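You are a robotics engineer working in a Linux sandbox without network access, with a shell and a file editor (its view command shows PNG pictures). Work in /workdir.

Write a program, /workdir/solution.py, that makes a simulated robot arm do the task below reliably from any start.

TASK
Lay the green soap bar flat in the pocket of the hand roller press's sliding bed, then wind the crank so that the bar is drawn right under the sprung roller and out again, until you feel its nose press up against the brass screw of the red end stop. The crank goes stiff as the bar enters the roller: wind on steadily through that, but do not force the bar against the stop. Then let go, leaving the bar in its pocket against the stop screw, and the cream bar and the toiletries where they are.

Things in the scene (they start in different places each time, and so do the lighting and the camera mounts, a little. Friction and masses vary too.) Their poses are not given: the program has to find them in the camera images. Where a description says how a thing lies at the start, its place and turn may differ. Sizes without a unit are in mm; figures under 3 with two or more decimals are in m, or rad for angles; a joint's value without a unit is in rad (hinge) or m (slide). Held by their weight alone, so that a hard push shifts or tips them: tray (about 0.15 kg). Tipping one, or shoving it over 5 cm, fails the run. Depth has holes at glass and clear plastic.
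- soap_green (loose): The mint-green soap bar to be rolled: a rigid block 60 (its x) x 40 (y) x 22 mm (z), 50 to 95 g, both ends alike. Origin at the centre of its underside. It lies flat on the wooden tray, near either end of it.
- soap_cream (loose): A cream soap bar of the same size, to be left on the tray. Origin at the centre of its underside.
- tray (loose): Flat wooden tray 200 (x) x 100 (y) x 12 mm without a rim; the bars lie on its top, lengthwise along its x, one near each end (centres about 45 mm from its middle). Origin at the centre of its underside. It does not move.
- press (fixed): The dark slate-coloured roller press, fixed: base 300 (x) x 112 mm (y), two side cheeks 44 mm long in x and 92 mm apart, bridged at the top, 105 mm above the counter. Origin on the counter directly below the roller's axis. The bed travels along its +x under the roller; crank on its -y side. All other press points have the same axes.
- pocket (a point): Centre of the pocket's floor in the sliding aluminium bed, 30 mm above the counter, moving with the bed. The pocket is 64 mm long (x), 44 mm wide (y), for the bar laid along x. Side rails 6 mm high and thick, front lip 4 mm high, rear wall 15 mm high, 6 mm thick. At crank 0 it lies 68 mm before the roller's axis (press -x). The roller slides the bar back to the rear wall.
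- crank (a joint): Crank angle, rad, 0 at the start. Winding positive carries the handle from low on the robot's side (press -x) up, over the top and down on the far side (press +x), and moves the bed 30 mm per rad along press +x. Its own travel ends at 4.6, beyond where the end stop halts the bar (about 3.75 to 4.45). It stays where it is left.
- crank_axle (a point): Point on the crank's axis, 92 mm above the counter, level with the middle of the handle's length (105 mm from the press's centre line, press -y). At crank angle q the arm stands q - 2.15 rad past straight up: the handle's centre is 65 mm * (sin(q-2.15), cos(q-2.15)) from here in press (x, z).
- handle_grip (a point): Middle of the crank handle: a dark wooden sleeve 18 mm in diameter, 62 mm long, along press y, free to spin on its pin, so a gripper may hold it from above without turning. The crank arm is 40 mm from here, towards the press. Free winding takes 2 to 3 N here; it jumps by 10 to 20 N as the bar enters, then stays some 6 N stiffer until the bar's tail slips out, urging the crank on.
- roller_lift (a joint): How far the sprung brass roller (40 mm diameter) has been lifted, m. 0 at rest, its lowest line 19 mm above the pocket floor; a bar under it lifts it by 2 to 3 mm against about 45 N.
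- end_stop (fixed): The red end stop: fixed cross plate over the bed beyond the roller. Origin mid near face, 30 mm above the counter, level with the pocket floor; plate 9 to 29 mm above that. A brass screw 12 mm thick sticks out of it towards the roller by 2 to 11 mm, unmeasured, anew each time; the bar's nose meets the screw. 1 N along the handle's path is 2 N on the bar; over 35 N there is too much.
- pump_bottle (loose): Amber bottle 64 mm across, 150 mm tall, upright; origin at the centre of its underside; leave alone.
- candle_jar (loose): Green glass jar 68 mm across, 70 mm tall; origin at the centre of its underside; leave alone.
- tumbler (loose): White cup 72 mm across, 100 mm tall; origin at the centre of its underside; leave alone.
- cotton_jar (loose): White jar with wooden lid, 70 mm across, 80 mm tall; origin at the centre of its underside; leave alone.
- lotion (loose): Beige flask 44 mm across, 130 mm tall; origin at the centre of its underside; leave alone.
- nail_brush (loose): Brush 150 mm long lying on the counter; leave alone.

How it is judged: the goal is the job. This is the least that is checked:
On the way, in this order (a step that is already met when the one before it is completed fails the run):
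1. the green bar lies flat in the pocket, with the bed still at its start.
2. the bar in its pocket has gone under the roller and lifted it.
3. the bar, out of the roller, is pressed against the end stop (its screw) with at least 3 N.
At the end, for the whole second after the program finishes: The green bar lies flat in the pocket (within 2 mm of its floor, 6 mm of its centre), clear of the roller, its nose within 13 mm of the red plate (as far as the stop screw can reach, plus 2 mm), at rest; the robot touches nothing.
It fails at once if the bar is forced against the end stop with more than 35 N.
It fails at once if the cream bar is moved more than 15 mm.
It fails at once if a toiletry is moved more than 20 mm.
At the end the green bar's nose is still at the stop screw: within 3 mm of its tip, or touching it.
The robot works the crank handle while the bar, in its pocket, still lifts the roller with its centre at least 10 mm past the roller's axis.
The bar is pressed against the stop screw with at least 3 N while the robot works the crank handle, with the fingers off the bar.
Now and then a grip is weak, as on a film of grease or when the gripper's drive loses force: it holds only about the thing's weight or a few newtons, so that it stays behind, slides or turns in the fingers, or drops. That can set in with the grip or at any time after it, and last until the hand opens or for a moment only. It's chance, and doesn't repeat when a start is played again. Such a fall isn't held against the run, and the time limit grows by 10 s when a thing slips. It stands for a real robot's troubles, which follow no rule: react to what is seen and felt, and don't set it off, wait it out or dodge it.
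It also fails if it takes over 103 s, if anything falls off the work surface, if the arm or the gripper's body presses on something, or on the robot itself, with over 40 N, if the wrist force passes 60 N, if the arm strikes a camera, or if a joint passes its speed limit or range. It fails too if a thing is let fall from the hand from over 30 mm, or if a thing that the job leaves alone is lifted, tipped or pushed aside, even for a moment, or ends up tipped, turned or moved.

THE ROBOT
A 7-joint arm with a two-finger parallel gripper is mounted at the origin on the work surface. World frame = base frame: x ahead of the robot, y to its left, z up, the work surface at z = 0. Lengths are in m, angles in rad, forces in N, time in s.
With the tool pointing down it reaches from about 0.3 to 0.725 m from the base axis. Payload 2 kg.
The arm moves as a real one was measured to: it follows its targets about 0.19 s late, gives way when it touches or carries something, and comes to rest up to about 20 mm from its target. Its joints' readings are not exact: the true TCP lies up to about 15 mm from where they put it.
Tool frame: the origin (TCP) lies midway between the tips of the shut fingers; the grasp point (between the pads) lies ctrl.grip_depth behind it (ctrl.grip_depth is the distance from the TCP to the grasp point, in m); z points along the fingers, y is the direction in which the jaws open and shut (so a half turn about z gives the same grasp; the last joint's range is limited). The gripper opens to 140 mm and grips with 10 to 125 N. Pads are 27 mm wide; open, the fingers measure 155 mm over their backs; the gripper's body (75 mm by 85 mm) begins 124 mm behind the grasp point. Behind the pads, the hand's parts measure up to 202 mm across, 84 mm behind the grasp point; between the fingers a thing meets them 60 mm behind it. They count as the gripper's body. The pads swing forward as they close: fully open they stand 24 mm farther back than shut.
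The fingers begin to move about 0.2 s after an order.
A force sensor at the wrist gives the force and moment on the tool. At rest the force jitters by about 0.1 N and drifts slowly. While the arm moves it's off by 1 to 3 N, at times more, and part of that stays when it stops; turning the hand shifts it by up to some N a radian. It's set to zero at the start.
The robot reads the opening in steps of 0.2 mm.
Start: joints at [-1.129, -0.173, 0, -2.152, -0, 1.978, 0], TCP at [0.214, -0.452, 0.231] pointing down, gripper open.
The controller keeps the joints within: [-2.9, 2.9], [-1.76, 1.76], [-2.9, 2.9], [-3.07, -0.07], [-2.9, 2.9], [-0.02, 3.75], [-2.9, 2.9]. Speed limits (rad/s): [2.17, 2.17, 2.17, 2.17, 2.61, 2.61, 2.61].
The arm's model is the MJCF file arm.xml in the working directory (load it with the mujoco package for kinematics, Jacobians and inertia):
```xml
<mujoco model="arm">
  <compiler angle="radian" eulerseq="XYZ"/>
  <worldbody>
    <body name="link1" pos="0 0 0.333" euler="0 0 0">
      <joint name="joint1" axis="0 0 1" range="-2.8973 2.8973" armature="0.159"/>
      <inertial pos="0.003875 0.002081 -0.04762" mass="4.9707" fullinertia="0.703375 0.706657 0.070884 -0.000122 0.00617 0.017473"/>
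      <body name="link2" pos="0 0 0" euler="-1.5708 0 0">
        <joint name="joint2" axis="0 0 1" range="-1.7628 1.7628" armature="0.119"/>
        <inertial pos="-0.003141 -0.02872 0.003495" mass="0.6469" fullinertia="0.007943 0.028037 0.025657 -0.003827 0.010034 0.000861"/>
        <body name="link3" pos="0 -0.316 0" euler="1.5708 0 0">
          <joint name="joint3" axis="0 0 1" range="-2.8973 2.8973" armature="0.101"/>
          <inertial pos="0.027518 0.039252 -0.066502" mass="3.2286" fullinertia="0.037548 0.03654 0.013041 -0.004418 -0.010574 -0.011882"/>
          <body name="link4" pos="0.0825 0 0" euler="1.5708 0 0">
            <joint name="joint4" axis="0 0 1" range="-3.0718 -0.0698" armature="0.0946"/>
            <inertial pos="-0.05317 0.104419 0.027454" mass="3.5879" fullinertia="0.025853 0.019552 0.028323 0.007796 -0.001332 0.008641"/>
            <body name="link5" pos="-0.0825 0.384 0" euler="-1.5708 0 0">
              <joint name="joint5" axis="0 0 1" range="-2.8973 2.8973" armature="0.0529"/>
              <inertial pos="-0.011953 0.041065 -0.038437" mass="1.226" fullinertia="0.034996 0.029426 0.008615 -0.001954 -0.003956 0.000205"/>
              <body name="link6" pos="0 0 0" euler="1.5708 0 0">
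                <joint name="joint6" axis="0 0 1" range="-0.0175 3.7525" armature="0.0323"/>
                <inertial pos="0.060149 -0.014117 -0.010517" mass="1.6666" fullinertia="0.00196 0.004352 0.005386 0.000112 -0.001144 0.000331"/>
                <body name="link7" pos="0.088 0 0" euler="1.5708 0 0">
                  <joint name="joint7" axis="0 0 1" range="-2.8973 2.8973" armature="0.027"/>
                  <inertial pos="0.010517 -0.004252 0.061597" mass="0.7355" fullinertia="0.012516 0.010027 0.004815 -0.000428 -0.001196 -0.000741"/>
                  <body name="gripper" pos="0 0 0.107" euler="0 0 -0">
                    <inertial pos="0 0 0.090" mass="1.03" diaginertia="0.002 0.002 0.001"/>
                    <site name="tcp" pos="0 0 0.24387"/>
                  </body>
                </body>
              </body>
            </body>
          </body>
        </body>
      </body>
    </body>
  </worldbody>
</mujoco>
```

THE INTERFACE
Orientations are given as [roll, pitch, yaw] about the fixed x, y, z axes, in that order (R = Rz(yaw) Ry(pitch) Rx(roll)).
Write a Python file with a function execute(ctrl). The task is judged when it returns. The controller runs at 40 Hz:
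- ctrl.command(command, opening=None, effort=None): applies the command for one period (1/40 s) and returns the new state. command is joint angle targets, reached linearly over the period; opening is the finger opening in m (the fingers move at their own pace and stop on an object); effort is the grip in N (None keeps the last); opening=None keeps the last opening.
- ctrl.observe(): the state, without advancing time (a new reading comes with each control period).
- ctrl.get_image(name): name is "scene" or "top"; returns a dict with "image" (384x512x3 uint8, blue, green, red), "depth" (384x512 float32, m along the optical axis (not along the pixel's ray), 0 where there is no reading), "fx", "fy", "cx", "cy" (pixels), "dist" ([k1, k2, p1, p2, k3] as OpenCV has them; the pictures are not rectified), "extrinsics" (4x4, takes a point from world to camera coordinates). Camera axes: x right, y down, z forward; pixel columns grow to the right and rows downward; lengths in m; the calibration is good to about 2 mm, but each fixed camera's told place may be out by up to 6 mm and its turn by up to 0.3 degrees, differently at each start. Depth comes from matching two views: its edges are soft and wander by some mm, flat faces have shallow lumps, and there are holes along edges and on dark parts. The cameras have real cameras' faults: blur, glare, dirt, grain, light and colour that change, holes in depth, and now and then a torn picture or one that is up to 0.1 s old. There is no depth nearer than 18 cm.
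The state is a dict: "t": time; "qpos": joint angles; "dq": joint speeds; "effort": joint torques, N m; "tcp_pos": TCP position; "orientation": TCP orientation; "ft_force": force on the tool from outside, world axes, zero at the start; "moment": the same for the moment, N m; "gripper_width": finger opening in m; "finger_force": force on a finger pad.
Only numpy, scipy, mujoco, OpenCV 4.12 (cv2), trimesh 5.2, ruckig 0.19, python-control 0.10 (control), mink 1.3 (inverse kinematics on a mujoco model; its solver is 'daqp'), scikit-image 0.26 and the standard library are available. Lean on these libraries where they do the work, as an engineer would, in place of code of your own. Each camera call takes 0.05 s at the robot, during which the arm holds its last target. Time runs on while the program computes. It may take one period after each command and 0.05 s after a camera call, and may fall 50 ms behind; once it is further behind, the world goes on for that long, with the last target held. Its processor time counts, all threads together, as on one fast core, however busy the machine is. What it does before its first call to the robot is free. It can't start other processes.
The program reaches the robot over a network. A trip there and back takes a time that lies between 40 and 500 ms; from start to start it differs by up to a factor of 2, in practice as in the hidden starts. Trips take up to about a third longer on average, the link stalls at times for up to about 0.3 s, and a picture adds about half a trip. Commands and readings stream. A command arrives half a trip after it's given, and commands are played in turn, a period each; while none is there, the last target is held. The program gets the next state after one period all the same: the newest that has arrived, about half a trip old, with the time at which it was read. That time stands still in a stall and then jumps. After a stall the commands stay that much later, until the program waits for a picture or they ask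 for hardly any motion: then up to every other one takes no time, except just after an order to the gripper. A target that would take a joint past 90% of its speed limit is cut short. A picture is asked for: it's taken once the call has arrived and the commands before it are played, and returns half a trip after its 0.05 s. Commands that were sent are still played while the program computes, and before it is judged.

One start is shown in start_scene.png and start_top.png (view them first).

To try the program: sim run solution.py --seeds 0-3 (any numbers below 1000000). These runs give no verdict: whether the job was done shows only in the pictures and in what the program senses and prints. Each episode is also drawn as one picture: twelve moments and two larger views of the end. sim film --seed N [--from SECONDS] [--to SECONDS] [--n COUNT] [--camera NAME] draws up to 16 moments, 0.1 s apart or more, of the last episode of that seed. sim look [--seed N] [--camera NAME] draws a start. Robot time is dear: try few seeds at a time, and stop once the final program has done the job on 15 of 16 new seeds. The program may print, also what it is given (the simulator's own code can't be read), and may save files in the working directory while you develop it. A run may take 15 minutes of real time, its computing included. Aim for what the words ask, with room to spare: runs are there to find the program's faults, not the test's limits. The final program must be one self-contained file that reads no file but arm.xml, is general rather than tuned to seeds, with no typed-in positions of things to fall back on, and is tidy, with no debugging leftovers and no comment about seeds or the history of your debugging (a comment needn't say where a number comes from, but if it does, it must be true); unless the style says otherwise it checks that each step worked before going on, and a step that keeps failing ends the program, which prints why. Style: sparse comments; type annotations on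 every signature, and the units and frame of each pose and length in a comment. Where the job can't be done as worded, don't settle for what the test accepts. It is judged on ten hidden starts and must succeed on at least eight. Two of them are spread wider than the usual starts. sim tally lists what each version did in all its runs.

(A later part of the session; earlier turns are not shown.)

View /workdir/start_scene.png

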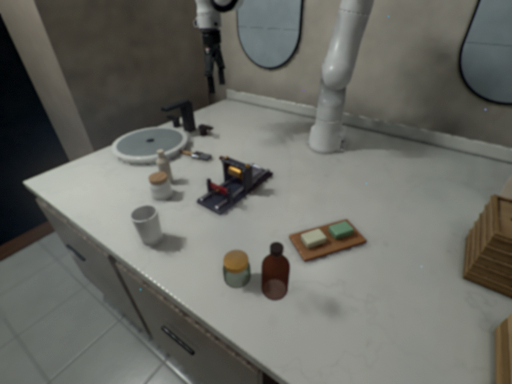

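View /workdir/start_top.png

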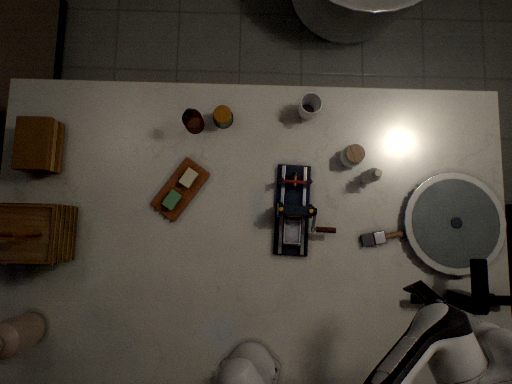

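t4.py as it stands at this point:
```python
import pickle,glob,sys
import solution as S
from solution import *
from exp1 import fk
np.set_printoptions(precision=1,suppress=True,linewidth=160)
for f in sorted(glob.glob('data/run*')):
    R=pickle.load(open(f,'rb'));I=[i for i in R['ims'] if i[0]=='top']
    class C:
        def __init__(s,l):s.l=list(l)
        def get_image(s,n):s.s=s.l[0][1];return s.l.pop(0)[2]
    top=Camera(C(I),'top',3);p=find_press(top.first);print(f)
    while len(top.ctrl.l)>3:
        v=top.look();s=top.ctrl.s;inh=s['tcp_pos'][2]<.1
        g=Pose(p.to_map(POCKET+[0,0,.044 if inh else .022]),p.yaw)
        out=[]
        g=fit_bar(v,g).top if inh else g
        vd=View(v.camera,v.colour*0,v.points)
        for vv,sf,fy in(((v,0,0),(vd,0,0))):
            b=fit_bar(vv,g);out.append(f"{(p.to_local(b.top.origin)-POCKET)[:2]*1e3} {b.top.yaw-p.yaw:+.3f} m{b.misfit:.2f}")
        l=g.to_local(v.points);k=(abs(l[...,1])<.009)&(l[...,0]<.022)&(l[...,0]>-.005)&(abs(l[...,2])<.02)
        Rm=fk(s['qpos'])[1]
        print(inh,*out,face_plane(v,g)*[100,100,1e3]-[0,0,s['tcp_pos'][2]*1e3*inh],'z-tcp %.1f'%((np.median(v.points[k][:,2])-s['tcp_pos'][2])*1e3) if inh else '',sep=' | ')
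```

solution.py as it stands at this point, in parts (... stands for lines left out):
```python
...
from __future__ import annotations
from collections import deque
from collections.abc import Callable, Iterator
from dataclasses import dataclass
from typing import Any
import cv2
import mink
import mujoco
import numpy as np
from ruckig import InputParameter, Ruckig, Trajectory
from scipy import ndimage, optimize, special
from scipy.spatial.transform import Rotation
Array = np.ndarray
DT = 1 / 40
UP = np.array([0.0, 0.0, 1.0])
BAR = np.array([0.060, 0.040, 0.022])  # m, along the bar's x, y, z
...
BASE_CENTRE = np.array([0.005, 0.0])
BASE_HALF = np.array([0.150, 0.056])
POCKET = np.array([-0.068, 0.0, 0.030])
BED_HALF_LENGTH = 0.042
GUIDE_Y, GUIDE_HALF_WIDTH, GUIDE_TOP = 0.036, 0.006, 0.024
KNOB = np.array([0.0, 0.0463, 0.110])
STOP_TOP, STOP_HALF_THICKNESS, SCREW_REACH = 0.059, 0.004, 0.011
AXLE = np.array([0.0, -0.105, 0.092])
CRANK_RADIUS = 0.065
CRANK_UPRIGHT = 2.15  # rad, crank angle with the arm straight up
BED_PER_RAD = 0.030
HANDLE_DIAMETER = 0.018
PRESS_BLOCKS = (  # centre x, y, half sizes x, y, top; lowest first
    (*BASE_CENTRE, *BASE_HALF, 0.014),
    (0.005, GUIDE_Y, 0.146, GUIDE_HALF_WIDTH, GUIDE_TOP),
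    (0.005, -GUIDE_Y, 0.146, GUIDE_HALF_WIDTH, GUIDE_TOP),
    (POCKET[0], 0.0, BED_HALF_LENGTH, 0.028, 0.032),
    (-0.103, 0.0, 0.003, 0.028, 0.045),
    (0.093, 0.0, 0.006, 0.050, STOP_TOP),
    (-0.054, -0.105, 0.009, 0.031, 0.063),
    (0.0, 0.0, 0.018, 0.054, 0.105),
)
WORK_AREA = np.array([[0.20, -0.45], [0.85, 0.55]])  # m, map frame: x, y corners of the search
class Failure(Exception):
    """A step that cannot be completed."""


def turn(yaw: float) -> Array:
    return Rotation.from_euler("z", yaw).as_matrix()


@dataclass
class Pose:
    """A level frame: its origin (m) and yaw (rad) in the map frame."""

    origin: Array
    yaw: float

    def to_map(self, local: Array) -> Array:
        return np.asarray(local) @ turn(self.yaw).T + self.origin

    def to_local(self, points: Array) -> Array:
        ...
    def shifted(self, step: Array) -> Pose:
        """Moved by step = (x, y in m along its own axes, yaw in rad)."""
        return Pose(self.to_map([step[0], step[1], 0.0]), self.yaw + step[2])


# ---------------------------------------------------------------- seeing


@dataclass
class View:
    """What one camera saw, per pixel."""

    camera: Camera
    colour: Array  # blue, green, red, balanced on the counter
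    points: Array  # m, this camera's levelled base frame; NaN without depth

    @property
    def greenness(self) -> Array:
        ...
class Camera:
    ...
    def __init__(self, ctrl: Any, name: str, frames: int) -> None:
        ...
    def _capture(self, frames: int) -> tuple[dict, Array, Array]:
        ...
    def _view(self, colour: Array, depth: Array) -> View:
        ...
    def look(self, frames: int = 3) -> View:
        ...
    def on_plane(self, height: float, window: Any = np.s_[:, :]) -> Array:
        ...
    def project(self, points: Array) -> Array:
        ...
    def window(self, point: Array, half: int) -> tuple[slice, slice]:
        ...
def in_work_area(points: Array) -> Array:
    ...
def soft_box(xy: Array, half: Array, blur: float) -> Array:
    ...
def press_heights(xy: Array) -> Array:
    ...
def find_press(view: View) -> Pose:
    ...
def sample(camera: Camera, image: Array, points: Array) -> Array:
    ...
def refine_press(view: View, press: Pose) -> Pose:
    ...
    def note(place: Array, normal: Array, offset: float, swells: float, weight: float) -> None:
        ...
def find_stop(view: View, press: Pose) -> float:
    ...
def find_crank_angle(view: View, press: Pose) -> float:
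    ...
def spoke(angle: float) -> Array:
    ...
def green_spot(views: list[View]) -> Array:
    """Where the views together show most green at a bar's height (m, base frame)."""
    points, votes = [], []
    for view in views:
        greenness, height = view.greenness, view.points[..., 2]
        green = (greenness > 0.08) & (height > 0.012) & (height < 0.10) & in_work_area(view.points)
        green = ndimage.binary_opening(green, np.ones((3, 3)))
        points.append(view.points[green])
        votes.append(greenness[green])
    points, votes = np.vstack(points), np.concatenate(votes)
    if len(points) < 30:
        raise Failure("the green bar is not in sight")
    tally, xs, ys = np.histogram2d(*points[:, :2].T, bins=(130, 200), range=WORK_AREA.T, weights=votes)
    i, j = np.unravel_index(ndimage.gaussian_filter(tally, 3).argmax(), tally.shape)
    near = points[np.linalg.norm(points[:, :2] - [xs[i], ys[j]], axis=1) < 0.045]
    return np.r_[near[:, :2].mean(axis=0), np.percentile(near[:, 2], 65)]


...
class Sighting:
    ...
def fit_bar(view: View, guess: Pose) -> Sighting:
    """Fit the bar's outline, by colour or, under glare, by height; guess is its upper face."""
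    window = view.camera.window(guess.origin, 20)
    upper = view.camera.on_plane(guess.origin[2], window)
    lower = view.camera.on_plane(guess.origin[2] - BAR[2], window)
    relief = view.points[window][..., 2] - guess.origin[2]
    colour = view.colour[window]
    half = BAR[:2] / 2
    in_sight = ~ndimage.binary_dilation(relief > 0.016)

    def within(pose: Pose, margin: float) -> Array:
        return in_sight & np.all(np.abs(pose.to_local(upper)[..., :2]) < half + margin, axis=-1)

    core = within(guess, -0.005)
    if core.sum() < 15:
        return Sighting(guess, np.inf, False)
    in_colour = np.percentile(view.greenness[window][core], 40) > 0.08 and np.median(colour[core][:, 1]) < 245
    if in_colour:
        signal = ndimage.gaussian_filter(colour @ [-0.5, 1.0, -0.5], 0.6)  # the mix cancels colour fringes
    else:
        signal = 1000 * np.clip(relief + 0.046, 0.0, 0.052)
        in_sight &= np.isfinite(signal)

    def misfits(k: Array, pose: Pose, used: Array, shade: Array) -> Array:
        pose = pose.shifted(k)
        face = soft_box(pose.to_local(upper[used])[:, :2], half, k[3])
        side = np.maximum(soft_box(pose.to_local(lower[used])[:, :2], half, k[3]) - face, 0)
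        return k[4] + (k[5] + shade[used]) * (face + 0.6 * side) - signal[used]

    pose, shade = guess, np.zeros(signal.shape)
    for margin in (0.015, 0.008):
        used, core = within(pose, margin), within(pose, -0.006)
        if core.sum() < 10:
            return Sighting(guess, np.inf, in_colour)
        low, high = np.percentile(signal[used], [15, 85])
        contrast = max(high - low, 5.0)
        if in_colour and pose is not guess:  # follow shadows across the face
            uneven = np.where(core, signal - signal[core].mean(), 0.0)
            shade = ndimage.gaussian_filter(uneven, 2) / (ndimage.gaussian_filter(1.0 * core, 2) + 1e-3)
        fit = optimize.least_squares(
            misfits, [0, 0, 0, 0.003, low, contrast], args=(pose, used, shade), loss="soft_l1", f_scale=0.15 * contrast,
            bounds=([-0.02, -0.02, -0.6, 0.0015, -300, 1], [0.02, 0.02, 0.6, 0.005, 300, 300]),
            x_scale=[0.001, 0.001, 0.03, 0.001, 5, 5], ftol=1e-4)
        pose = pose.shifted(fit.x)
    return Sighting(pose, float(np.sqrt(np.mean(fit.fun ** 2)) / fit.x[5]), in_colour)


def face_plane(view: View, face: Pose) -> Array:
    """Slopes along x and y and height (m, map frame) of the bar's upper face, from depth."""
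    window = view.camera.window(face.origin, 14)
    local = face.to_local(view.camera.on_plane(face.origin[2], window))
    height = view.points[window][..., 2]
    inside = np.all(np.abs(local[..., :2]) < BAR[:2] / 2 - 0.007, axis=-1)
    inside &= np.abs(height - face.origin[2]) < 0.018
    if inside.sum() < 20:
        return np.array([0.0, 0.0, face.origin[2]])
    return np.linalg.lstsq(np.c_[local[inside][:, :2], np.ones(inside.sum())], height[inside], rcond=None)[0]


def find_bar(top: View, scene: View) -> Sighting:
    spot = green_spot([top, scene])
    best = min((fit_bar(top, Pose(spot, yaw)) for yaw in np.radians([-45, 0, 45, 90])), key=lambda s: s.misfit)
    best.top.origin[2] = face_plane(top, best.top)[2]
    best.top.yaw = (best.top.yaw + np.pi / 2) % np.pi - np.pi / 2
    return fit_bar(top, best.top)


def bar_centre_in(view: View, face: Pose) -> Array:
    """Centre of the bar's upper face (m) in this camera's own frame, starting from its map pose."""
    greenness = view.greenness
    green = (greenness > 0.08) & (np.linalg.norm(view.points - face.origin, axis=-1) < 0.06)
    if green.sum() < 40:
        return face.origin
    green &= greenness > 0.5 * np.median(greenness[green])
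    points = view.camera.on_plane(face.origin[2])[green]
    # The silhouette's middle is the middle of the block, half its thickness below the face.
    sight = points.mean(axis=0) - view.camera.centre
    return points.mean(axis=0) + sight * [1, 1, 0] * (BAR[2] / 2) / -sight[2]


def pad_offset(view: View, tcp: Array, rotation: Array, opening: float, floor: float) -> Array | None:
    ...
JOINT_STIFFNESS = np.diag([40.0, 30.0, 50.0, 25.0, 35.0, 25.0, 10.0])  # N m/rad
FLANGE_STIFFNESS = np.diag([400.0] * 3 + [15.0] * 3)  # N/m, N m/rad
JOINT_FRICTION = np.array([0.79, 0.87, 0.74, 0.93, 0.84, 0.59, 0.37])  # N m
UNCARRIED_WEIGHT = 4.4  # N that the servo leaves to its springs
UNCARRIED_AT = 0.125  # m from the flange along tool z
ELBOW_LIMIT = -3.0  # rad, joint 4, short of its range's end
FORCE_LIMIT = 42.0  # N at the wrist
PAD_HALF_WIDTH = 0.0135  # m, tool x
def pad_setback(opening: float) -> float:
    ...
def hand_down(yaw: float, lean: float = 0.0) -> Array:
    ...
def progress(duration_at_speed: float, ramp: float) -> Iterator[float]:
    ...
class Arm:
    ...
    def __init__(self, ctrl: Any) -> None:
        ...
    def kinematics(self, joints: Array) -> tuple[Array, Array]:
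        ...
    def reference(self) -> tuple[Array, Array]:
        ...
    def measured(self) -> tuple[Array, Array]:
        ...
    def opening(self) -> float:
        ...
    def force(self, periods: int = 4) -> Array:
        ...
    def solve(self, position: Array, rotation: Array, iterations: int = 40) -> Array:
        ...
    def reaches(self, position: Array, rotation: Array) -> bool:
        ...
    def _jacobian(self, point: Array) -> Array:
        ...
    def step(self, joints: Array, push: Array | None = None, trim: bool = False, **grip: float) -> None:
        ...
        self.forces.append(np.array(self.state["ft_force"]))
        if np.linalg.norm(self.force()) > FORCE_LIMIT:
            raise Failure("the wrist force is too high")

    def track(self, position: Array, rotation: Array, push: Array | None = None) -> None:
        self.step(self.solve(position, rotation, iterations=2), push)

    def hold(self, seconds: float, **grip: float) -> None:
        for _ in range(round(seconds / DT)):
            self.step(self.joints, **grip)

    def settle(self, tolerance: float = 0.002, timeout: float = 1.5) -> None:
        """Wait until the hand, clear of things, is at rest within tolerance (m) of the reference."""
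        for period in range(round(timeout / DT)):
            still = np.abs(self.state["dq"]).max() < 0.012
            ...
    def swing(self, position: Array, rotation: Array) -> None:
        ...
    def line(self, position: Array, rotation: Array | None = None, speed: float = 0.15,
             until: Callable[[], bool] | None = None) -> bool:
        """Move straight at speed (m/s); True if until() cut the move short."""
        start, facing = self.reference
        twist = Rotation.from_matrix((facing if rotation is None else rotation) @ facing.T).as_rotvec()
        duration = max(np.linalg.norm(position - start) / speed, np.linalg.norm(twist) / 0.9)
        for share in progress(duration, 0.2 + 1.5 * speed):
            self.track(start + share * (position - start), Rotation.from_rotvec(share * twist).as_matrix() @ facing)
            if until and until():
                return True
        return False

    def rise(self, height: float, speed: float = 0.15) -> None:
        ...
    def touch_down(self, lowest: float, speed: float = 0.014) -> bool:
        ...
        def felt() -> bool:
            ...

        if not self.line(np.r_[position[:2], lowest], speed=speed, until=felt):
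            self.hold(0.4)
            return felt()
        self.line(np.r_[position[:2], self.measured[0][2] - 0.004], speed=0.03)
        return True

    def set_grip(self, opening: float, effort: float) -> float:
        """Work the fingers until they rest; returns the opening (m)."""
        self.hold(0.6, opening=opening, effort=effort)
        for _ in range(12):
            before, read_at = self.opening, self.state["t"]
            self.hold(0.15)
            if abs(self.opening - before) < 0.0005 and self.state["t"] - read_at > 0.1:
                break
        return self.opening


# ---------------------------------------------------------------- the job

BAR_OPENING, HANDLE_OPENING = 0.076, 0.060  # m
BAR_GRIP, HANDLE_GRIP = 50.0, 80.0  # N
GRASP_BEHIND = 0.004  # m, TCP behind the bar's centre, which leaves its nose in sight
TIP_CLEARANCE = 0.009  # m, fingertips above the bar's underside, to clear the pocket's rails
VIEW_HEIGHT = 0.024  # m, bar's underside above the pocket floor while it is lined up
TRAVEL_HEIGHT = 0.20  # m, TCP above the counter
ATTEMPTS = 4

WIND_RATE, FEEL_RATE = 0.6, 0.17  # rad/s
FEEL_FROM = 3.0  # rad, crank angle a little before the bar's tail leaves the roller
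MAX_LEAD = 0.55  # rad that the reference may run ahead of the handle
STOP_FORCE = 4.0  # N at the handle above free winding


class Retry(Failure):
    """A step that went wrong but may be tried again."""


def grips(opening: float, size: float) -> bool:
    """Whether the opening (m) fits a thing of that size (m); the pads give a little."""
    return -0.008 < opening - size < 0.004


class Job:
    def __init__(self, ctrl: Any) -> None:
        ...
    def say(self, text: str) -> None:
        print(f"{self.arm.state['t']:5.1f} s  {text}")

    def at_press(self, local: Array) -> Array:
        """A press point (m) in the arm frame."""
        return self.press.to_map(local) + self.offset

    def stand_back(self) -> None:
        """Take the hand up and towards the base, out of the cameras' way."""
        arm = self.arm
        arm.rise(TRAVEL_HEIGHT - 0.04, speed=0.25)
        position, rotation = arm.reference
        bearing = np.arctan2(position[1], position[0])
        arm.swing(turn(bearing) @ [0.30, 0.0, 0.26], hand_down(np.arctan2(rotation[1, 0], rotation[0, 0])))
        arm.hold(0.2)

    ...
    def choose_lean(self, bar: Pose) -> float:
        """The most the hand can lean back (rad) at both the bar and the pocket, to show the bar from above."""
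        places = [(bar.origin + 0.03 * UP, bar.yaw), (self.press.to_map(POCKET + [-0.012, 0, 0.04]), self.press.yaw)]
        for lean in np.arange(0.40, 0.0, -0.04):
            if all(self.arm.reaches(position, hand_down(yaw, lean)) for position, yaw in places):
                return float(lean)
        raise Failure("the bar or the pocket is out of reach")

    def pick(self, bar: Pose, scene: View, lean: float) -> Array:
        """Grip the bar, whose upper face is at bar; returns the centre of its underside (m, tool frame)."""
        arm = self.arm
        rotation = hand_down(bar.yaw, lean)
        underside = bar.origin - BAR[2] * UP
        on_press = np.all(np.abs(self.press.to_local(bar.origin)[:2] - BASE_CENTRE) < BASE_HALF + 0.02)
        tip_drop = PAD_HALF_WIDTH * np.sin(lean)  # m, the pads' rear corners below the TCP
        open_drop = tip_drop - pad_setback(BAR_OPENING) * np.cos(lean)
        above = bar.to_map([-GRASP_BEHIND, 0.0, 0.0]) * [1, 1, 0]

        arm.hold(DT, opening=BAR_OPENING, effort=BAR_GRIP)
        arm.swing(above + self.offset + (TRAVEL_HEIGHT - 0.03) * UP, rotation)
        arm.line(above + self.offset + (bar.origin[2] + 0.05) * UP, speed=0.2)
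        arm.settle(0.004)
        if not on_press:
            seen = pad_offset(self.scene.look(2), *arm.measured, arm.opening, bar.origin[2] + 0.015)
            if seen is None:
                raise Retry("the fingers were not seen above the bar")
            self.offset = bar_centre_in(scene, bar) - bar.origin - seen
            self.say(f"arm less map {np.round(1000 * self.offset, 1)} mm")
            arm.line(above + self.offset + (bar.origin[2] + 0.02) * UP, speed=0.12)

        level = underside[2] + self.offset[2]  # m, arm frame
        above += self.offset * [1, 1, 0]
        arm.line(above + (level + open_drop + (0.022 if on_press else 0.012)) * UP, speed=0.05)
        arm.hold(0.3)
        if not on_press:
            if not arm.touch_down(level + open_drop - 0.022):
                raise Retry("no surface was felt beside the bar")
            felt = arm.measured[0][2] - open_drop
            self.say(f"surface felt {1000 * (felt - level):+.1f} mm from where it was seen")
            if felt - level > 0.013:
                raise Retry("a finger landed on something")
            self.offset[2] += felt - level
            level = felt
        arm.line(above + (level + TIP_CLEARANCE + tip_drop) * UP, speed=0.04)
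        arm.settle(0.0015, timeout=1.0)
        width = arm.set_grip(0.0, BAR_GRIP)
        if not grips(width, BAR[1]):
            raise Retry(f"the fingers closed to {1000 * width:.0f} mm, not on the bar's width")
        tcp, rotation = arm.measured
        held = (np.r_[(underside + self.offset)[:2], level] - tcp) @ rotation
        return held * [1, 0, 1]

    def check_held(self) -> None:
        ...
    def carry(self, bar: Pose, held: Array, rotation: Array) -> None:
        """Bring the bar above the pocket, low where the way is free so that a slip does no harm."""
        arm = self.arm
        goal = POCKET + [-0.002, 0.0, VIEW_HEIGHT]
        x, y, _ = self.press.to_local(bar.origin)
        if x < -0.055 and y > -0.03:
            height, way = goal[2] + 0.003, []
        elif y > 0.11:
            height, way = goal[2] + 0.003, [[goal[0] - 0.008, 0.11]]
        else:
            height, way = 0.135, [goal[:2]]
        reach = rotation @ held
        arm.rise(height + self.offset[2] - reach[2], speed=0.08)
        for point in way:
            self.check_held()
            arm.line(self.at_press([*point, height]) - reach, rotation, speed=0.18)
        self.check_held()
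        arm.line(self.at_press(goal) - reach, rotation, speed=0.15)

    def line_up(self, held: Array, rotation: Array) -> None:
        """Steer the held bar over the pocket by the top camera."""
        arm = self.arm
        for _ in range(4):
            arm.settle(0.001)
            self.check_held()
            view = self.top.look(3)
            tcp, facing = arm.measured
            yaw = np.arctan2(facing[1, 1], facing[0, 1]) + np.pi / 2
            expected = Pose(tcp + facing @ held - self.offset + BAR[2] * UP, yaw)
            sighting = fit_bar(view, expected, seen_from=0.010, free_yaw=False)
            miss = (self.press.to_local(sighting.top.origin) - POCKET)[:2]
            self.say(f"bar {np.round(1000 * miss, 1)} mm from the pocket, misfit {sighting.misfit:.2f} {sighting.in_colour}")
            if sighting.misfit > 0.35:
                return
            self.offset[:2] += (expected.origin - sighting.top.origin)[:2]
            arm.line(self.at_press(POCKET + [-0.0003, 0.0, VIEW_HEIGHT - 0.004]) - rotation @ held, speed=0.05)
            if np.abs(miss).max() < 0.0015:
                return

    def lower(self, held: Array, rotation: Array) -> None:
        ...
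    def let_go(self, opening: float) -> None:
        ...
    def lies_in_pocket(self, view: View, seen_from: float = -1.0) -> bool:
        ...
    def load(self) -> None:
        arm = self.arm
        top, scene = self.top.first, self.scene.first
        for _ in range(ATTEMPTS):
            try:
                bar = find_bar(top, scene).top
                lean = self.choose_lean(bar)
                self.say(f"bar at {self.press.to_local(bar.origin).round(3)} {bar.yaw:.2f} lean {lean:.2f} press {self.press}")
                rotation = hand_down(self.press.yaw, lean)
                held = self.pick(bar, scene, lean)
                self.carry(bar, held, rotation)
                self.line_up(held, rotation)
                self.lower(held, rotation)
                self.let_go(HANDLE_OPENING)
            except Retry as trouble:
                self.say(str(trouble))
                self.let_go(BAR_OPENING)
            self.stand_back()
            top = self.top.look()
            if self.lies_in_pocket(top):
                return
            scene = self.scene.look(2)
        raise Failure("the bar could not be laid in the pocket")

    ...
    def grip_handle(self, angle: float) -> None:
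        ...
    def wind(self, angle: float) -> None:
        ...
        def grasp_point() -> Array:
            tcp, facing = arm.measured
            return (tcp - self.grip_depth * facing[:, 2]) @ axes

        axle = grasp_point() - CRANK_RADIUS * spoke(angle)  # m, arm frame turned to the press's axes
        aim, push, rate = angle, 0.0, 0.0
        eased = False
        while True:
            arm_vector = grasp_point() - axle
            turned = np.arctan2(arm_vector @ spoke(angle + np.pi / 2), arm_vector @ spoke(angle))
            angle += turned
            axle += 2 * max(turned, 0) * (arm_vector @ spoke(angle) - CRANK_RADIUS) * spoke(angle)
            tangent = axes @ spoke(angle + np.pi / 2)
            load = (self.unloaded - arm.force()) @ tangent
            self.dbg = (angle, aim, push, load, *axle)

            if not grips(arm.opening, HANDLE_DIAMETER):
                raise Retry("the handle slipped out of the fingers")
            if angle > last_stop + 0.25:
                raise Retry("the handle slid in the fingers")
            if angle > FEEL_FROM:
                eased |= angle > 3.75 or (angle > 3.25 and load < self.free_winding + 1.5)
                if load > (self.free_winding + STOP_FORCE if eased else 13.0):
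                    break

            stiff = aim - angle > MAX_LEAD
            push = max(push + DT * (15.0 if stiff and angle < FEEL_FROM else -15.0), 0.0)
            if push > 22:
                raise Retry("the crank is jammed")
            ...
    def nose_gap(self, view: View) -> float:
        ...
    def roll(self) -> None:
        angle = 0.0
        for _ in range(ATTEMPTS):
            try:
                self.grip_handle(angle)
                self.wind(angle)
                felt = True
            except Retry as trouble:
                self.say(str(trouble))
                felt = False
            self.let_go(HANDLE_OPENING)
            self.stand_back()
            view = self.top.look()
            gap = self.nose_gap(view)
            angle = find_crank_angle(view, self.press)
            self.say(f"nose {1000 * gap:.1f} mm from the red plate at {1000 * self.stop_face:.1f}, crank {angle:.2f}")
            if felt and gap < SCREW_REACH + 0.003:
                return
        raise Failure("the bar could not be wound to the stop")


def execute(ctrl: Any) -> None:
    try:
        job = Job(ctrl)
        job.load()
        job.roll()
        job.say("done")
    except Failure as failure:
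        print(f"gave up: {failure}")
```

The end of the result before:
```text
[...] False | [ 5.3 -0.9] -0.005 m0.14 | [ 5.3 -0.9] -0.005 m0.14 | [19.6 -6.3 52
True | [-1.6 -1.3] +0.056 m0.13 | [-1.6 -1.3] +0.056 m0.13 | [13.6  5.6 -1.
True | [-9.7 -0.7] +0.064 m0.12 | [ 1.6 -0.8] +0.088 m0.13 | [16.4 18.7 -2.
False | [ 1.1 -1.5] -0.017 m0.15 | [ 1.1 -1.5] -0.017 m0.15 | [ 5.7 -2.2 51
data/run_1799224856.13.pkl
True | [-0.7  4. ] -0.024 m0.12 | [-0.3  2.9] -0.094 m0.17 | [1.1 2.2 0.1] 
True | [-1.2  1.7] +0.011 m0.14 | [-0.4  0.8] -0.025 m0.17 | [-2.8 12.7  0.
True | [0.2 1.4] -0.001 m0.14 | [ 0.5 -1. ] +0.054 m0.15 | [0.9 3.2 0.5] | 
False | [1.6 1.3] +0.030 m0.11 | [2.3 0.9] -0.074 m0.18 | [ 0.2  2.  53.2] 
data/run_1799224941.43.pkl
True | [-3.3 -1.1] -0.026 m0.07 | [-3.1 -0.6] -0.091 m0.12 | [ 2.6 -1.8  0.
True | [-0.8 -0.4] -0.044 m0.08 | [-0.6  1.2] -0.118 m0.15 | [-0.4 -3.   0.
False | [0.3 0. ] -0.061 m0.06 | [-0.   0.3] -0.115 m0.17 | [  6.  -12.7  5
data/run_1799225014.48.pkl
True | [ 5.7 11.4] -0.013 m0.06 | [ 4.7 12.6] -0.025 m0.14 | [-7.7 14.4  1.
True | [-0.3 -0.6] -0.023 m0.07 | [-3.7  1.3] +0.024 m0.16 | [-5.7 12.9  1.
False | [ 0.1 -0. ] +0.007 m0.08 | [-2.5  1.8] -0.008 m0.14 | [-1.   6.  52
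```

```bash
cd /workdir; python - <<'E'
h=open('head.py').read()
h=h.replace('''def turn(''','''class Retry(Failure):
    """A step that went wrong but may be tried again."""


def turn(''',1)
open('head.py','w').write(h)

v=open('vision.py').read()
v=v.replace("""    in_colour = np.percentile(view.greenness[window][core], 40) > 0.08 and np.median(colour[core][:, 1]) < 245
""","""    washed_out = np.percentile(colour[core][:, 1], 90) > 245
    in_colour = not washed_out and np.percentile(view.greenness[window][core], 40) > 0.08
""")
v=v.replace('raise Failure("the green bar is not in sight")','raise Retry("the green bar is not in sight")')
v=v.replace("of the bar's upper face, from depth.","of the bar's upper face; NaN if it is not there.")
v=v.replace("return np.array([0.0, 0.0, face.origin[2]])","return np.full(3, np.nan)")
a=v.index('def find_bar');b=v.index('def bar_centre_in')
v=v[:a]+'''def find_bar(top: View, scene: View) -> tuple[Pose, float]:
    """The green bar's upper face (map frame) and its pitch (rad, nose up), 0 unless plainly tilted."""
    spot = green_spot([top, scene])
    face = min((fit_bar(top, Pose(spot, yaw)) for yaw in np.radians([-45, 0, 45, 90])), key=lambda s: s.misfit).top
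    face.yaw = (face.yaw + np.pi / 2) % np.pi - np.pi / 2
    slope, _, height = face_plane(top, face)
    if np.isfinite(height):
        sighting = fit_bar(top, Pose(np.r_[face.origin[:2], height], face.yaw))
        if sighting.misfit < POOR_FIT:
            return sighting.top, float(np.clip(slope, -0.4, 0.4)) if abs(slope) > 0.18 else 0.0
    raise Retry("the green bar is not seen lying flat")


'''+v[b:]
v=v.replace('''

@dataclass
class View:''','''
POOR_FIT = 0.33  # misfit above which a sighting of the bar is not believed


@dataclass
class View:''',1)
open('vision.py','w').write(v)

m=open('motion.py').read()
m=m.replace("""             until: Callable[[], bool] | None = None) -> bool:""","""             push: Array | None = None, until: Callable[[], bool] | None = None) -> bool:""")
m=m.replace("""            self.track(start + share * (position - start), Rotation.from_rotvec(share * twist).as_matrix() @ facing)
""","""            turned = Rotation.from_rotvec(share * twist).as_matrix() @ facing
            self.track(start + share * (position - start), turned, push)
""")
m=m.replace("""    def hold(self, seconds: float, **grip: float) -> None:
        for _ in range(round(seconds / DT)):
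            self.step(self.joints, **grip)""","""    def hold(self, seconds: float, push: Array | None = None, **grip: float) -> None:
        for _ in range(round(seconds / DT)):
            self.step(self.joints, push, **grip)""")
a=m.index('    def set_grip')
m=m[:a]+'''    def _work_fingers(self, opening: float, effort: float) -> None:
        start = self.opening
        self.hold(0.3, opening=opening, effort=effort)
        for _ in range(14):
            before, read_at = self.opening, self.state["t"]
            self.hold(0.15)
            obeyed = abs(self.opening - start) > 0.003 or abs(self.opening - opening) < 0.003
            if obeyed and abs(self.opening - before) < 0.0005 and self.state["t"] - read_at > 0.1:
                return

    def grip(self, size: float, effort: float) -> None:
        """Close on a thing of that size (m) with effort (N); a grip that feels weak is taken again."""
        opening = self.opening
        self._work_fingers(0.0, effort)
        if self.opening > 0.005 and self.state["finger_force"] < 0.4 * effort:
            self._work_fingers(opening, effort)
            self._work_fingers(0.0, effort)
        if not self.holds(size):
            raise Retry(f"the fingers closed to {1000 * self.opening:.0f} mm on a thing {1000 * size:.0f} mm wide")

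    def holds(self, size: float) -> bool:
        """Whether the opening fits a thing of that size (m); the pads give a little."""
        return -0.008 < self.opening - size < 0.004

    def let_go(self, opening: float) -> None:
        """Stop pushing, so that the hand does not spring away, then open (m)."""
        self.hold(0.2)
        self.line(*self.measured, speed=0.05)
        self._work_fingers(opening, 30.0)


'''
open('motion.py','w').write(m)
E
cat > task.py <<'E'
# ---------------------------------------------------------------- the job

BAR_OPENING, RELEASE_OPENING, HANDLE_OPENING = 0.076, 0.060, 0.070  # m
BAR_GRIP, HANDLE_GRIP = 50.0, 80.0  # N
GRASP_BEHIND = 0.004  # m, TCP behind the bar's centre, which leaves its nose in sight
TIP_CLEARANCE = 0.009  # m, fingertips above the bar's underside, to clear the pocket's rails
PLAY = 0.002  # m, on each side of the bar in the pocket
HOVER = POCKET + [0.002, 0.0, 0.023]  # m, press frame: the bar's underside while it is lined up
TRAVEL_HEIGHT = 0.17  # m, TCP above the counter
ATTEMPTS = 4
LAST_RECHECK = 78.0  # s, latest time to take hold of the crank once more after the stop was felt

WIND_RATE, FEEL_RATE = 0.6, 0.16  # rad/s
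FEEL_FROM, TAIL_OUT = 2.8, 3.55  # rad, crank angles: before and after the bar's tail leaves the roller
MAX_LEAD = 0.55  # rad that the reference may run ahead of the handle
STOP_LOAD = 6.5  # N at the handle: free winding and some 9 N on the bar
ROLLER_LOAD = 12.0  # N at the handle: more than the roller takes once the bar is in


@dataclass
class Hold:
    """How the bar is held."""

    underside: Array  # m, tool frame: centre of the bar's underside
    rotation: Array  # the tool's rotation, arm frame, that lays the bar along the pocket


def nose_at(angle: float) -> float:
    """Press x (m) of the nose of a bar lying against the rear wall, at a crank angle (rad)."""
    return POCKET[0] + BED_PER_RAD * angle - PLAY + BAR[0] / 2


class Job:
    def __init__(self, ctrl: Any) -> None:
        self.arm = Arm(ctrl)
        self.grip_depth = ctrl.grip_depth
        self.top, self.scene = Camera(ctrl, "top", 3), Camera(ctrl, "scene", 2)
        self.press = find_press(self.top.first)
        self.stop_face = find_stop(self.top.first, self.press)  # m, press x
        self.offset = np.zeros(3)  # m, arm frame less map frame, as last measured
        self.scene_offset: Array | None = None  # m, scene camera's frame less map frame

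    def say(self, text: str) -> None:
        print(f"{self.arm.state['t']:5.1f} s  {text}")

    def at_press(self, local: Array) -> Array:
        """A press point (m) in the arm frame."""
        return self.press.to_map(local) + self.offset

    def tcp_for(self, hold: Hold, local: Array) -> Array:
        """The TCP (m, arm frame) that puts the held bar's underside at a press point (m)."""
        return self.at_press(local) - hold.rotation @ hold.underside

    def stand_back(self) -> None:
        """Take the hand up and towards the base, out of the cameras' way."""
        arm = self.arm
        arm.rise(TRAVEL_HEIGHT, speed=0.25)
        position, rotation = arm.reference
        bearing = np.arctan2(position[1], position[0])
        arm.swing(turn(bearing) @ [0.30, 0.0, 0.26], hand_down(np.arctan2(rotation[1, 0], rotation[0, 0])))
        arm.hold(0.2)

    # ------------------------------------------------------------ loading the bar

    def choose_lean(self, bar: Pose) -> float:
        """The most the hand can lean back (rad) at both the bar and the pocket, to show the bar from above."""
        places = [(bar.origin + 0.03 * UP, bar.yaw), (self.press.to_map(HOVER + [-0.014, 0, 0.016]), self.press.yaw)]
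        for lean in np.linspace(0.4, 0.0, 11):
            if all(self.arm.reaches(position, hand_down(yaw, lean)) for position, yaw in places):
                return float(lean)
        raise Failure("the bar or the pocket is out of reach")

    def locate_hand(self, floor: float) -> None:
        """Update the arm's offset from the fingers as the scene camera sees them above floor (m)."""
        for _ in range(2):
            seen = pad_offset(self.scene.look(2), *self.arm.measured, self.arm.opening, floor)
            if seen is not None:
                self.offset = self.scene_offset - seen
                return
        self.say("the fingers were not seen; going on by touch")

    def pick(self, bar: Pose, pitch: float) -> Hold:
        """Grip the bar, whose upper face is at bar and pitched nose up by pitch (rad)."""
        arm = self.arm
        lean = self.choose_lean(bar)
        level_rotation = hand_down(self.press.yaw, lean - max(pitch, 0.0))
        lean += min(pitch, 0.0)
        on_press = np.all(np.abs(self.press.to_local(bar.origin)[:2] - BASE_CENTRE) < BASE_HALF + 0.02)
        shut_drop = PAD_HALF_WIDTH * abs(np.sin(lean))  # m, the pads' lowest corners below the TCP
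        open_drop = shut_drop - pad_setback(BAR_OPENING) * np.cos(lean)
        underside = bar.origin - BAR[2] * UP

        def over(height: float) -> Array:
            """TCP (m, arm frame) at height (m) above the bar's underside."""
            return bar.to_map([-GRASP_BEHIND, 0.0, height - BAR[2]]) + self.offset

        arm.hold(DT, opening=BAR_OPENING, effort=BAR_GRIP)
        arm.swing(over(TRAVEL_HEIGHT - underside[2]), hand_down(bar.yaw, lean))
        if not on_press:
            arm.line(over(0.072), speed=0.2)
            arm.settle(0.004)
            self.locate_hand(bar.origin[2] + 0.015)
        arm.line(over(0.040), speed=0.15)
        arm.line(over(open_drop + (0.026 if on_press else 0.012)), speed=0.05)
        arm.hold(0.35)
        felt = arm.touch_down(over(TIP_CLEARANCE + shut_drop if on_press else open_drop - 0.02)[2])
        tips = arm.measured[0][2] - over(open_drop)[2] if felt else 0.0  # m above the bar's underside
        self.say(f"DBG offset {np.round(1000 * self.offset, 1)} tips {1000 * tips:.1f} lean {lean:.2f} pitch {pitch:.2f}")
        if tips > 0.017:
            raise Retry("a finger landed on something beside the bar")
        if not on_press and tips < 0.009:
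            if not felt:
                raise Retry("no surface was felt beside the bar")
            self.offset[2] += tips
            tips = 0.0
        arm.line(over(max(TIP_CLEARANCE, tips + 0.002) + shut_drop), speed=0.04)
        arm.settle(0.002, timeout=0.9)
        arm.grip(BAR[1], BAR_GRIP)
        tcp, rotation = arm.measured
        return Hold((underside + self.offset - tcp) @ rotation * [1, 0, 1], level_rotation)

    def check_held(self) -> None:
        arm = self.arm
        if not arm.holds(BAR[1]):
            arm.hold(0.4)
            if arm.opening > 0.005:  # still caught in the fingers: set it down before they open
                arm.touch_down(self.offset[2] + 0.01, speed=0.025)
            raise Retry("the bar slipped in the fingers")

    def carry(self, bar: Pose, hold: Hold) -> None:
        """Bring the bar above the pocket, low where the way is free so that a slip does no harm."""
        arm = self.arm
        x, y, _ = self.press.to_local(bar.origin)
        height, way = HOVER[2] + 0.004, []
        if x > -0.055 and y > 0.11:
            way = [[HOVER[0] - 0.012, 0.11, height]]
        elif x > -0.055 or y < -0.03:
            height = 0.135
            way = [[*HOVER[:2], height]]
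        arm.rise(self.tcp_for(hold, height * UP)[2], speed=0.08)
        for point in [*way, HOVER]:
            self.check_held()
            arm.line(self.tcp_for(hold, point), hold.rotation, speed=0.18, until=lambda: not arm.holds(BAR[1]))
        self.check_held()

    def line_up(self, hold: Hold) -> None:
        """Steer the held bar over the pocket by the top camera."""
        arm = self.arm
        for look in range(3):
            arm.settle(0.001)
            view = self.top.look(3)
            self.check_held()
            tcp, rotation = arm.measured
            expected = tcp + rotation @ hold.underside - self.offset + BAR[2] * UP
            sighting = fit_bar(view, Pose(expected, self.press.yaw))
            miss = np.r_[sighting.top.origin[:2], face_plane(view, sighting.top)[2]] - expected
            self.say(f"DBG miss {np.round(1000 * miss @ turn(self.press.yaw), 1)} yaw {sighting.top.yaw - self.press.yaw:.3f} misfit {sighting.misfit:.2f} {sighting.in_colour}")
            if sighting.misfit > POOR_FIT or np.isnan(miss[2]):
                continue
            # The jaws centre the bar, so a miss across them is the arm's; any other is put down to the grip.
            in_tool = miss @ rotation
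            self.offset -= in_tool[1] * rotation[:, 1]
            hold.underside += in_tool * [1, 0, 1]
            if sighting.in_colour and look < 2:
                hold.rotation = turn(0.4 * np.clip(self.press.yaw - sighting.top.yaw, -0.07, 0.07)) @ hold.rotation
            arm.line(self.tcp_for(hold, HOVER), hold.rotation, speed=0.06)
            if np.abs(miss).max() < 0.0025:
                return

    def seat(self, hold: Hold) -> None:
        """Slide the bar down the rear wall, then rub it from side to side until it drops between the rails."""
        arm = self.arm
        push = turn(self.press.yaw) @ [-1.5, 0.0, -3.0]
        home = POCKET - [PLAY + 0.0015, 0.0, 0.0]
        arm.line(self.tcp_for(hold, [*HOVER[:2], POCKET[2] + 0.010]), speed=0.03)
        arm.hold(0.3)
        arm.line(self.tcp_for(hold, home + [-0.002, 0.0, 0.010]), speed=0.025)
        arm.hold(0.2)
        arm.line(self.tcp_for(hold, home), speed=0.02, push=push)
        for stroke in (0.009, 0.014):
            seen = []
            for y in (stroke, -stroke, 0.0):
                arm.line(self.tcp_for(hold, home + [0.0, y, 0.0]), speed=0.035, push=push)
                arm.hold(0.25, push)
                seen.append(np.round(1000 * (arm.measured[0] - self.tcp_for(hold, POCKET)) @ turn(self.press.yaw), 1))
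            self.say(f"DBG seat {seen}")
            self.check_held()
            if arm.measured[0][2] - self.tcp_for(hold, home)[2] < 0.004:
                return
        raise Retry("the bar did not sink into the pocket")

    def lies_in_pocket(self, view: View) -> bool:
        sighting = fit_bar(view, Pose(self.press.to_map(POCKET + BAR[2] * UP), self.press.yaw))
        miss = self.press.to_local(sighting.top.origin) - POCKET
        height = face_plane(view, sighting.top)[2]
        self.say(f"DBG lies {np.round(1000 * miss[:2], 1)} yaw {sighting.top.yaw - self.press.yaw:.3f} z {1000 * height:.1f} {sighting.misfit:.2f}")
        slack = 0.001 if sighting.in_colour else 0.003
        return bool(sighting.misfit < POOR_FIT and abs(height - POCKET[2] - BAR[2]) < 0.004
                    and -PLAY - 0.002 - slack < miss[0] < PLAY + slack and abs(miss[1]) < PLAY + slack)

    def load(self) -> None:
        top, scene = self.top.first, self.scene.first
        for _ in range(ATTEMPTS):
            try:
                bar, pitch = find_bar(top, scene)
                self.say(f"DBG bar at {self.press.to_local(bar.origin).round(3)} {bar.yaw:.2f} press {self.press.origin.round(3)} {self.press.yaw:.2f}")
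                if self.scene_offset is None:
                    self.scene_offset = bar_centre_in(scene, bar) - bar.origin
                hold = self.pick(bar, pitch)
                self.carry(bar, hold)
                self.line_up(hold)
                self.seat(hold)
                seated = True
            except Retry as trouble:
                self.say(str(trouble))
                seated = False
            self.arm.let_go(max(RELEASE_OPENING, self.arm.opening))
            self.stand_back()
            top = self.top.look()
            if seated:
                if self.lies_in_pocket(top):
                    self.say("the bar lies in the pocket")
                    return
                self.say("the bar is not seen flat in the pocket")
            scene = self.scene.look(2)
        raise Failure("the bar could not be laid in the pocket")

    # ------------------------------------------------------------ winding

    def grip_handle(self, angle: float) -> Array:
        """Grip the handle at a crank angle (rad); returns the wrist's force (N) just before."""
        arm = self.arm
        tcp = self.at_press(AXLE + CRANK_RADIUS * spoke(angle) - [0.0, 0.003, self.grip_depth + 0.002])
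        arm.hold(DT, opening=HANDLE_OPENING)
        arm.swing(np.r_[tcp[:2], max(tcp[2] + 0.06, TRAVEL_HEIGHT)], hand_down(self.press.yaw - np.pi / 2))
        arm.line(tcp + 0.045 * UP, speed=0.2)
        arm.hold(0.3)
        unloaded = arm.force(8)[2]
        if arm.line(tcp, speed=0.06, until=lambda: arm.force()[2] - unloaded > 6):
            raise Retry("a finger landed on the crank")
        arm.settle(0.003)
        arm.hold(0.2)
        zero = arm.force(8)
        arm.grip(HANDLE_DIAMETER, HANDLE_GRIP)
        self.say(f"DBG handle {np.round(1000 * (arm.measured[0] - tcp) @ turn(self.press.yaw), 1)}")
        return zero

    def wind(self, angle: float, zero: Array) -> None:
        """Turn the held crank from angle (rad) until the stop is felt; zero (N) is the unloaded wrist force."""
        arm = self.arm
        axes = turn(self.press.yaw)
        rotation = arm.reference[1]

        def handle() -> Array:
            """The grasp point (m), arm frame turned to the press's axes."""
            tcp, facing = arm.measured
            return (tcp - self.grip_depth * facing[:, 2]) @ axes

        axle = handle() - CRANK_RADIUS * spoke(angle)
        aim, rate, push = angle, 0.0, 0.0
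        while True:
            reach = handle() - axle
            turned = np.arctan2(reach @ spoke(angle + np.pi / 2), reach @ spoke(angle))
            angle += turned
            # The crank guides the soft arm along its true circle, which corrects the axle's place.
            axle += 2 * max(turned, 0.0) * (reach @ spoke(angle) - CRANK_RADIUS) * spoke(angle)
            tangent = axes @ spoke(angle + np.pi / 2)
            load = (zero - arm.force()) @ tangent
            self.dbg = (angle, aim, push, load, *axle)

            if not arm.holds(HANDLE_DIAMETER) or nose_at(angle) > self.stop_face + 0.006:
                raise Retry("the handle slipped in the fingers")
            if angle > FEEL_FROM and load > (STOP_LOAD if angle > TAIL_OUT else ROLLER_LOAD):
                break
            stiff = aim - angle > MAX_LEAD
            push = max(push + DT * (15.0 if stiff and angle < FEEL_FROM else -15.0), 0.0)
            if push > 24 or aim - angle > 2 * MAX_LEAD:
                raise Retry("the crank is jammed")
            wanted = 0.05 if stiff else WIND_RATE if angle < FEEL_FROM else FEEL_RATE
            rate += np.clip(wanted - rate, -3 * DT, 1.5 * DT)
            aim += rate * DT
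            tcp = axes @ (axle + CRANK_RADIUS * spoke(aim)) + self.grip_depth * rotation[:, 2]
            arm.track(tcp, rotation, push * tangent)

        arm.hold(0.6)
        load = (zero - arm.force(8)) @ tangent
        held_back = (axle + CRANK_RADIUS * spoke(aim) - handle()) @ spoke(angle + np.pi / 2)
        if load < STOP_LOAD - 1.0 or held_back < 0.007:
            raise Retry("the crank gave way again")
        self.say(f"the crank halted at {angle:.2f} rad, with {load:.1f} N on the handle")

    def lies_at_stop(self, view: View, angle: float) -> bool:
        """Whether the crank's angle (rad) puts the nose within the screw's reach, and the bar is there."""
        face = Pose(self.press.to_map([nose_at(angle) - BAR[0] / 2, 0.0, POCKET[2] + BAR[2]]), self.press.yaw)
        gap = self.stop_face - nose_at(angle)
        self.say(f"DBG gap {1000 * gap:.1f} crank {angle:.2f} z {1000 * face_plane(view, face)[2]:.1f}")
        return bool(gap < SCREW_REACH + 0.004 and abs(face_plane(view, face)[2] - face.origin[2]) < 0.007)

    def roll(self) -> None:
        angle = 0.0
        for _ in range(ATTEMPTS):
            try:
                self.wind(angle, self.grip_handle(angle))
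                halted = True
            except Retry as trouble:
                self.say(str(trouble))
                halted = False
            self.arm.let_go(HANDLE_OPENING)
            self.stand_back()
            view = self.top.look()
            angle = find_crank_angle(view, self.press)
            if halted:
                if self.lies_at_stop(view, angle):
                    self.say("the bar lies against the stop")
                    return
                self.say("the bar is not seen at the stop")
                if self.arm.state["t"] > LAST_RECHECK:
                    break
        raise Failure("the bar could not be wound to the stop")


def execute(ctrl: Any) -> None:
    try:
        job = Job(ctrl)
        job.load()
        job.roll()
    except Failure as failure:
        print(f"gave up: {failure}")
E
cat > build.sh <<'E'
cat head.py vision.py motion.py task.py > dev.py
grep -v -e 'DBG' -e 'self.dbg' -e '^            seen = \[\]' -e 'seen.append' dev.py > solution.py; cat dev_tail.py >> dev.py
E
sh build.sh; python t4.py | sed -n 5,16p | cut -c1-70; for s in 11 16 20; do sim run dev.py --seeds $s; done
```

```text
data/run_1799224767.11.pkl
True | [0.1 1.1] +0.062 m0.13 | [0.1 1.1] +0.062 m0.13 | [ 0.8 15.4  0
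True | [ 0.7 -1.3] +0.123 m0.15 | [ 0.7 -1.3] +0.123 m0.15 | [-2.6  3.
False | [ 7.4 -1.5] +0.050 m0.16 | [ 7.4 -1.5] +0.050 m0.16 | [22.5  3
False | [ 6.1 -0.3] -0.035 m0.13 | [ 6.1 -0.3] -0.035 m0.13 | [16.2  5
True | [-1.  -0.2] +0.051 m0.15 | [-1.  -0.2] +0.051 m0.15 | [ 4.5  4.
True | [ 0.4 -1.7] +0.068 m0.14 | [ 0.4 -1.7] +0.068 m0.14 | [ 7.1  4.
False | [ 5.3 -0.9] -0.005 m0.14 | [ 5.3 -0.9] -0.005 m0.14 | [19.6 -6
True | [-1.6 -1.3] +0.056 m0.13 | [-1.6 -1.3] +0.056 m0.13 | [13.6  5.
True | [ 1.6 -0.8] +0.088 m0.13 | [ 1.6 -0.8] +0.088 m0.13 | [11.  -0.
False | [ 1.1 -1.5] -0.017 m0.15 | [ 1.1 -1.5] -0.017 m0.15 | [ 5.7 -2
data/run_1799224856.13.pkl
seed 11: ran (52.46 s, 0.55 s of it while the program computed)
  peaks (forces smoothed over 0.04 s; joint_speed as a share of its limit): {'wrist_N': 21.8, 'joint_speed': 0.57}
  printed:
      0.0 s  DBG bar at [-0.098  0.393  0.032] -0.19 press [ 0.474 -0.085  0.   ] -0.19
     10.1 s  DBG offset [1.6 0.1 4.7] tips 3.1 lean 0.28 pitch 0.00
     17.4 s  DBG miss [ 2.7 -1.2  1.3] yaw 0.074 misfit 0.15 False
     23.6 s  DBG seat [array([-1.1,  0.7,  2. ]), array([-1. , -0.1,  2.1]), array([-1. ,  0.3,  2.1])]
     27.2 s  DBG lies [-0.6  1.3] yaw -0.026 z 50.8 0.14
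     27.2 s  the bar lies in the pocket
     33.2 s  DBG handle [ 9.2 -0.5  5.3]
     45.6 s  the crank halted at 3.85 rad, with 10.7 N on the handle
     50.1 s  DBG gap 10.2 crank 3.88 z 52.0
     50.1 s  the bar lies against the stop
    data/run_1799226131.59.pkl
seed 11 drawn, picture: /workdir/pics/film_11_11.png
1 run
seed 16: ran (55.78 s, 0.79 s of it while the program computed)
  peaks (forces smoothed over 0.04 s; joint_speed as a share of its limit): {'wrist_N': 22.41, 'joint_speed': 0.5}
  printed:
      0.0 s  DBG bar at [-0.192  0.182  0.032] -0.15 press [0.607 0.051 0.   ] -0.06
      9.9 s  DBG offset [-5.   7.2  4.7] tips 1.7 lean 0.40 pitch 0.00
     17.0 s  DBG miss [ 2.3  0.7 -0.9] yaw -0.039 misfit 0.09 True
     22.9 s  DBG seat [array([-3. ,  0.5,  2.6]), array([-3. , -0.3,  2.6]), array([-3. ,  0. ,  2.7])]
     26.6 s  DBG lies [-1.5 -1.1] yaw -0.036 z 50.7 0.08
     26.6 s  the bar lies in the pocket
     32.4 s  DBG handle [14.4 -0.2  6.4]
     48.8 s  the crank halted at 4.27 rad, with 8.6 N on the handle
     53.7 s  DBG gap 0.2 crank 4.32 z 50.7
     53.7 s  the bar lies against the stop
    data/run_1799226218.98.pkl
seed 16 drawn, picture: /workdir/pics/film_12_16.png
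1 run
seed 20: ran (55.18 s, 0.78 s of it while the program computed)
  peaks (forces smoothed over 0.04 s; joint_speed as a share of its limit): {'wrist_N': 21.82, 'joint_speed': 0.48}
  printed:
      0.0 s  DBG bar at [-0.147  0.401  0.033] 0.48 press [0.605 0.005 0.   ] 0.01
     10.4 s  DBG offset [0.7 8.5 9.7] tips -2.2 lean 0.40 pitch 0.00
     16.7 s  DBG miss [1.6 4.6 2. ] yaw -0.042 misfit 0.11 True
     18.4 s  DBG miss [ 0.1 -0.7  1. ] yaw 0.002 misfit 0.08 True
     24.4 s  DBG seat [array([-2.3,  2.6,  1.5]), array([-2.2, -2.3,  1.6]), array([-2.2, -1.8,  1.6])]
     28.3 s  DBG lies [-2.3 -2.2] yaw -0.007 z 52.8 0.05
     28.3 s  the bar lies in the pocket
     34.3 s  DBG handle [ 5.2 -0.4  3.1]
     48.2 s  the crank halted at 4.01 rad, with 8.8 N on the handle
     53.1 s  DBG gap 7.8 crank 4.02 z 51.5
     53.1 s  the bar lies against the stop
    data/run_1799226292.18.pkl
seed 20 drawn, picture: /workdir/pics/film_13_20.png
1 run
```

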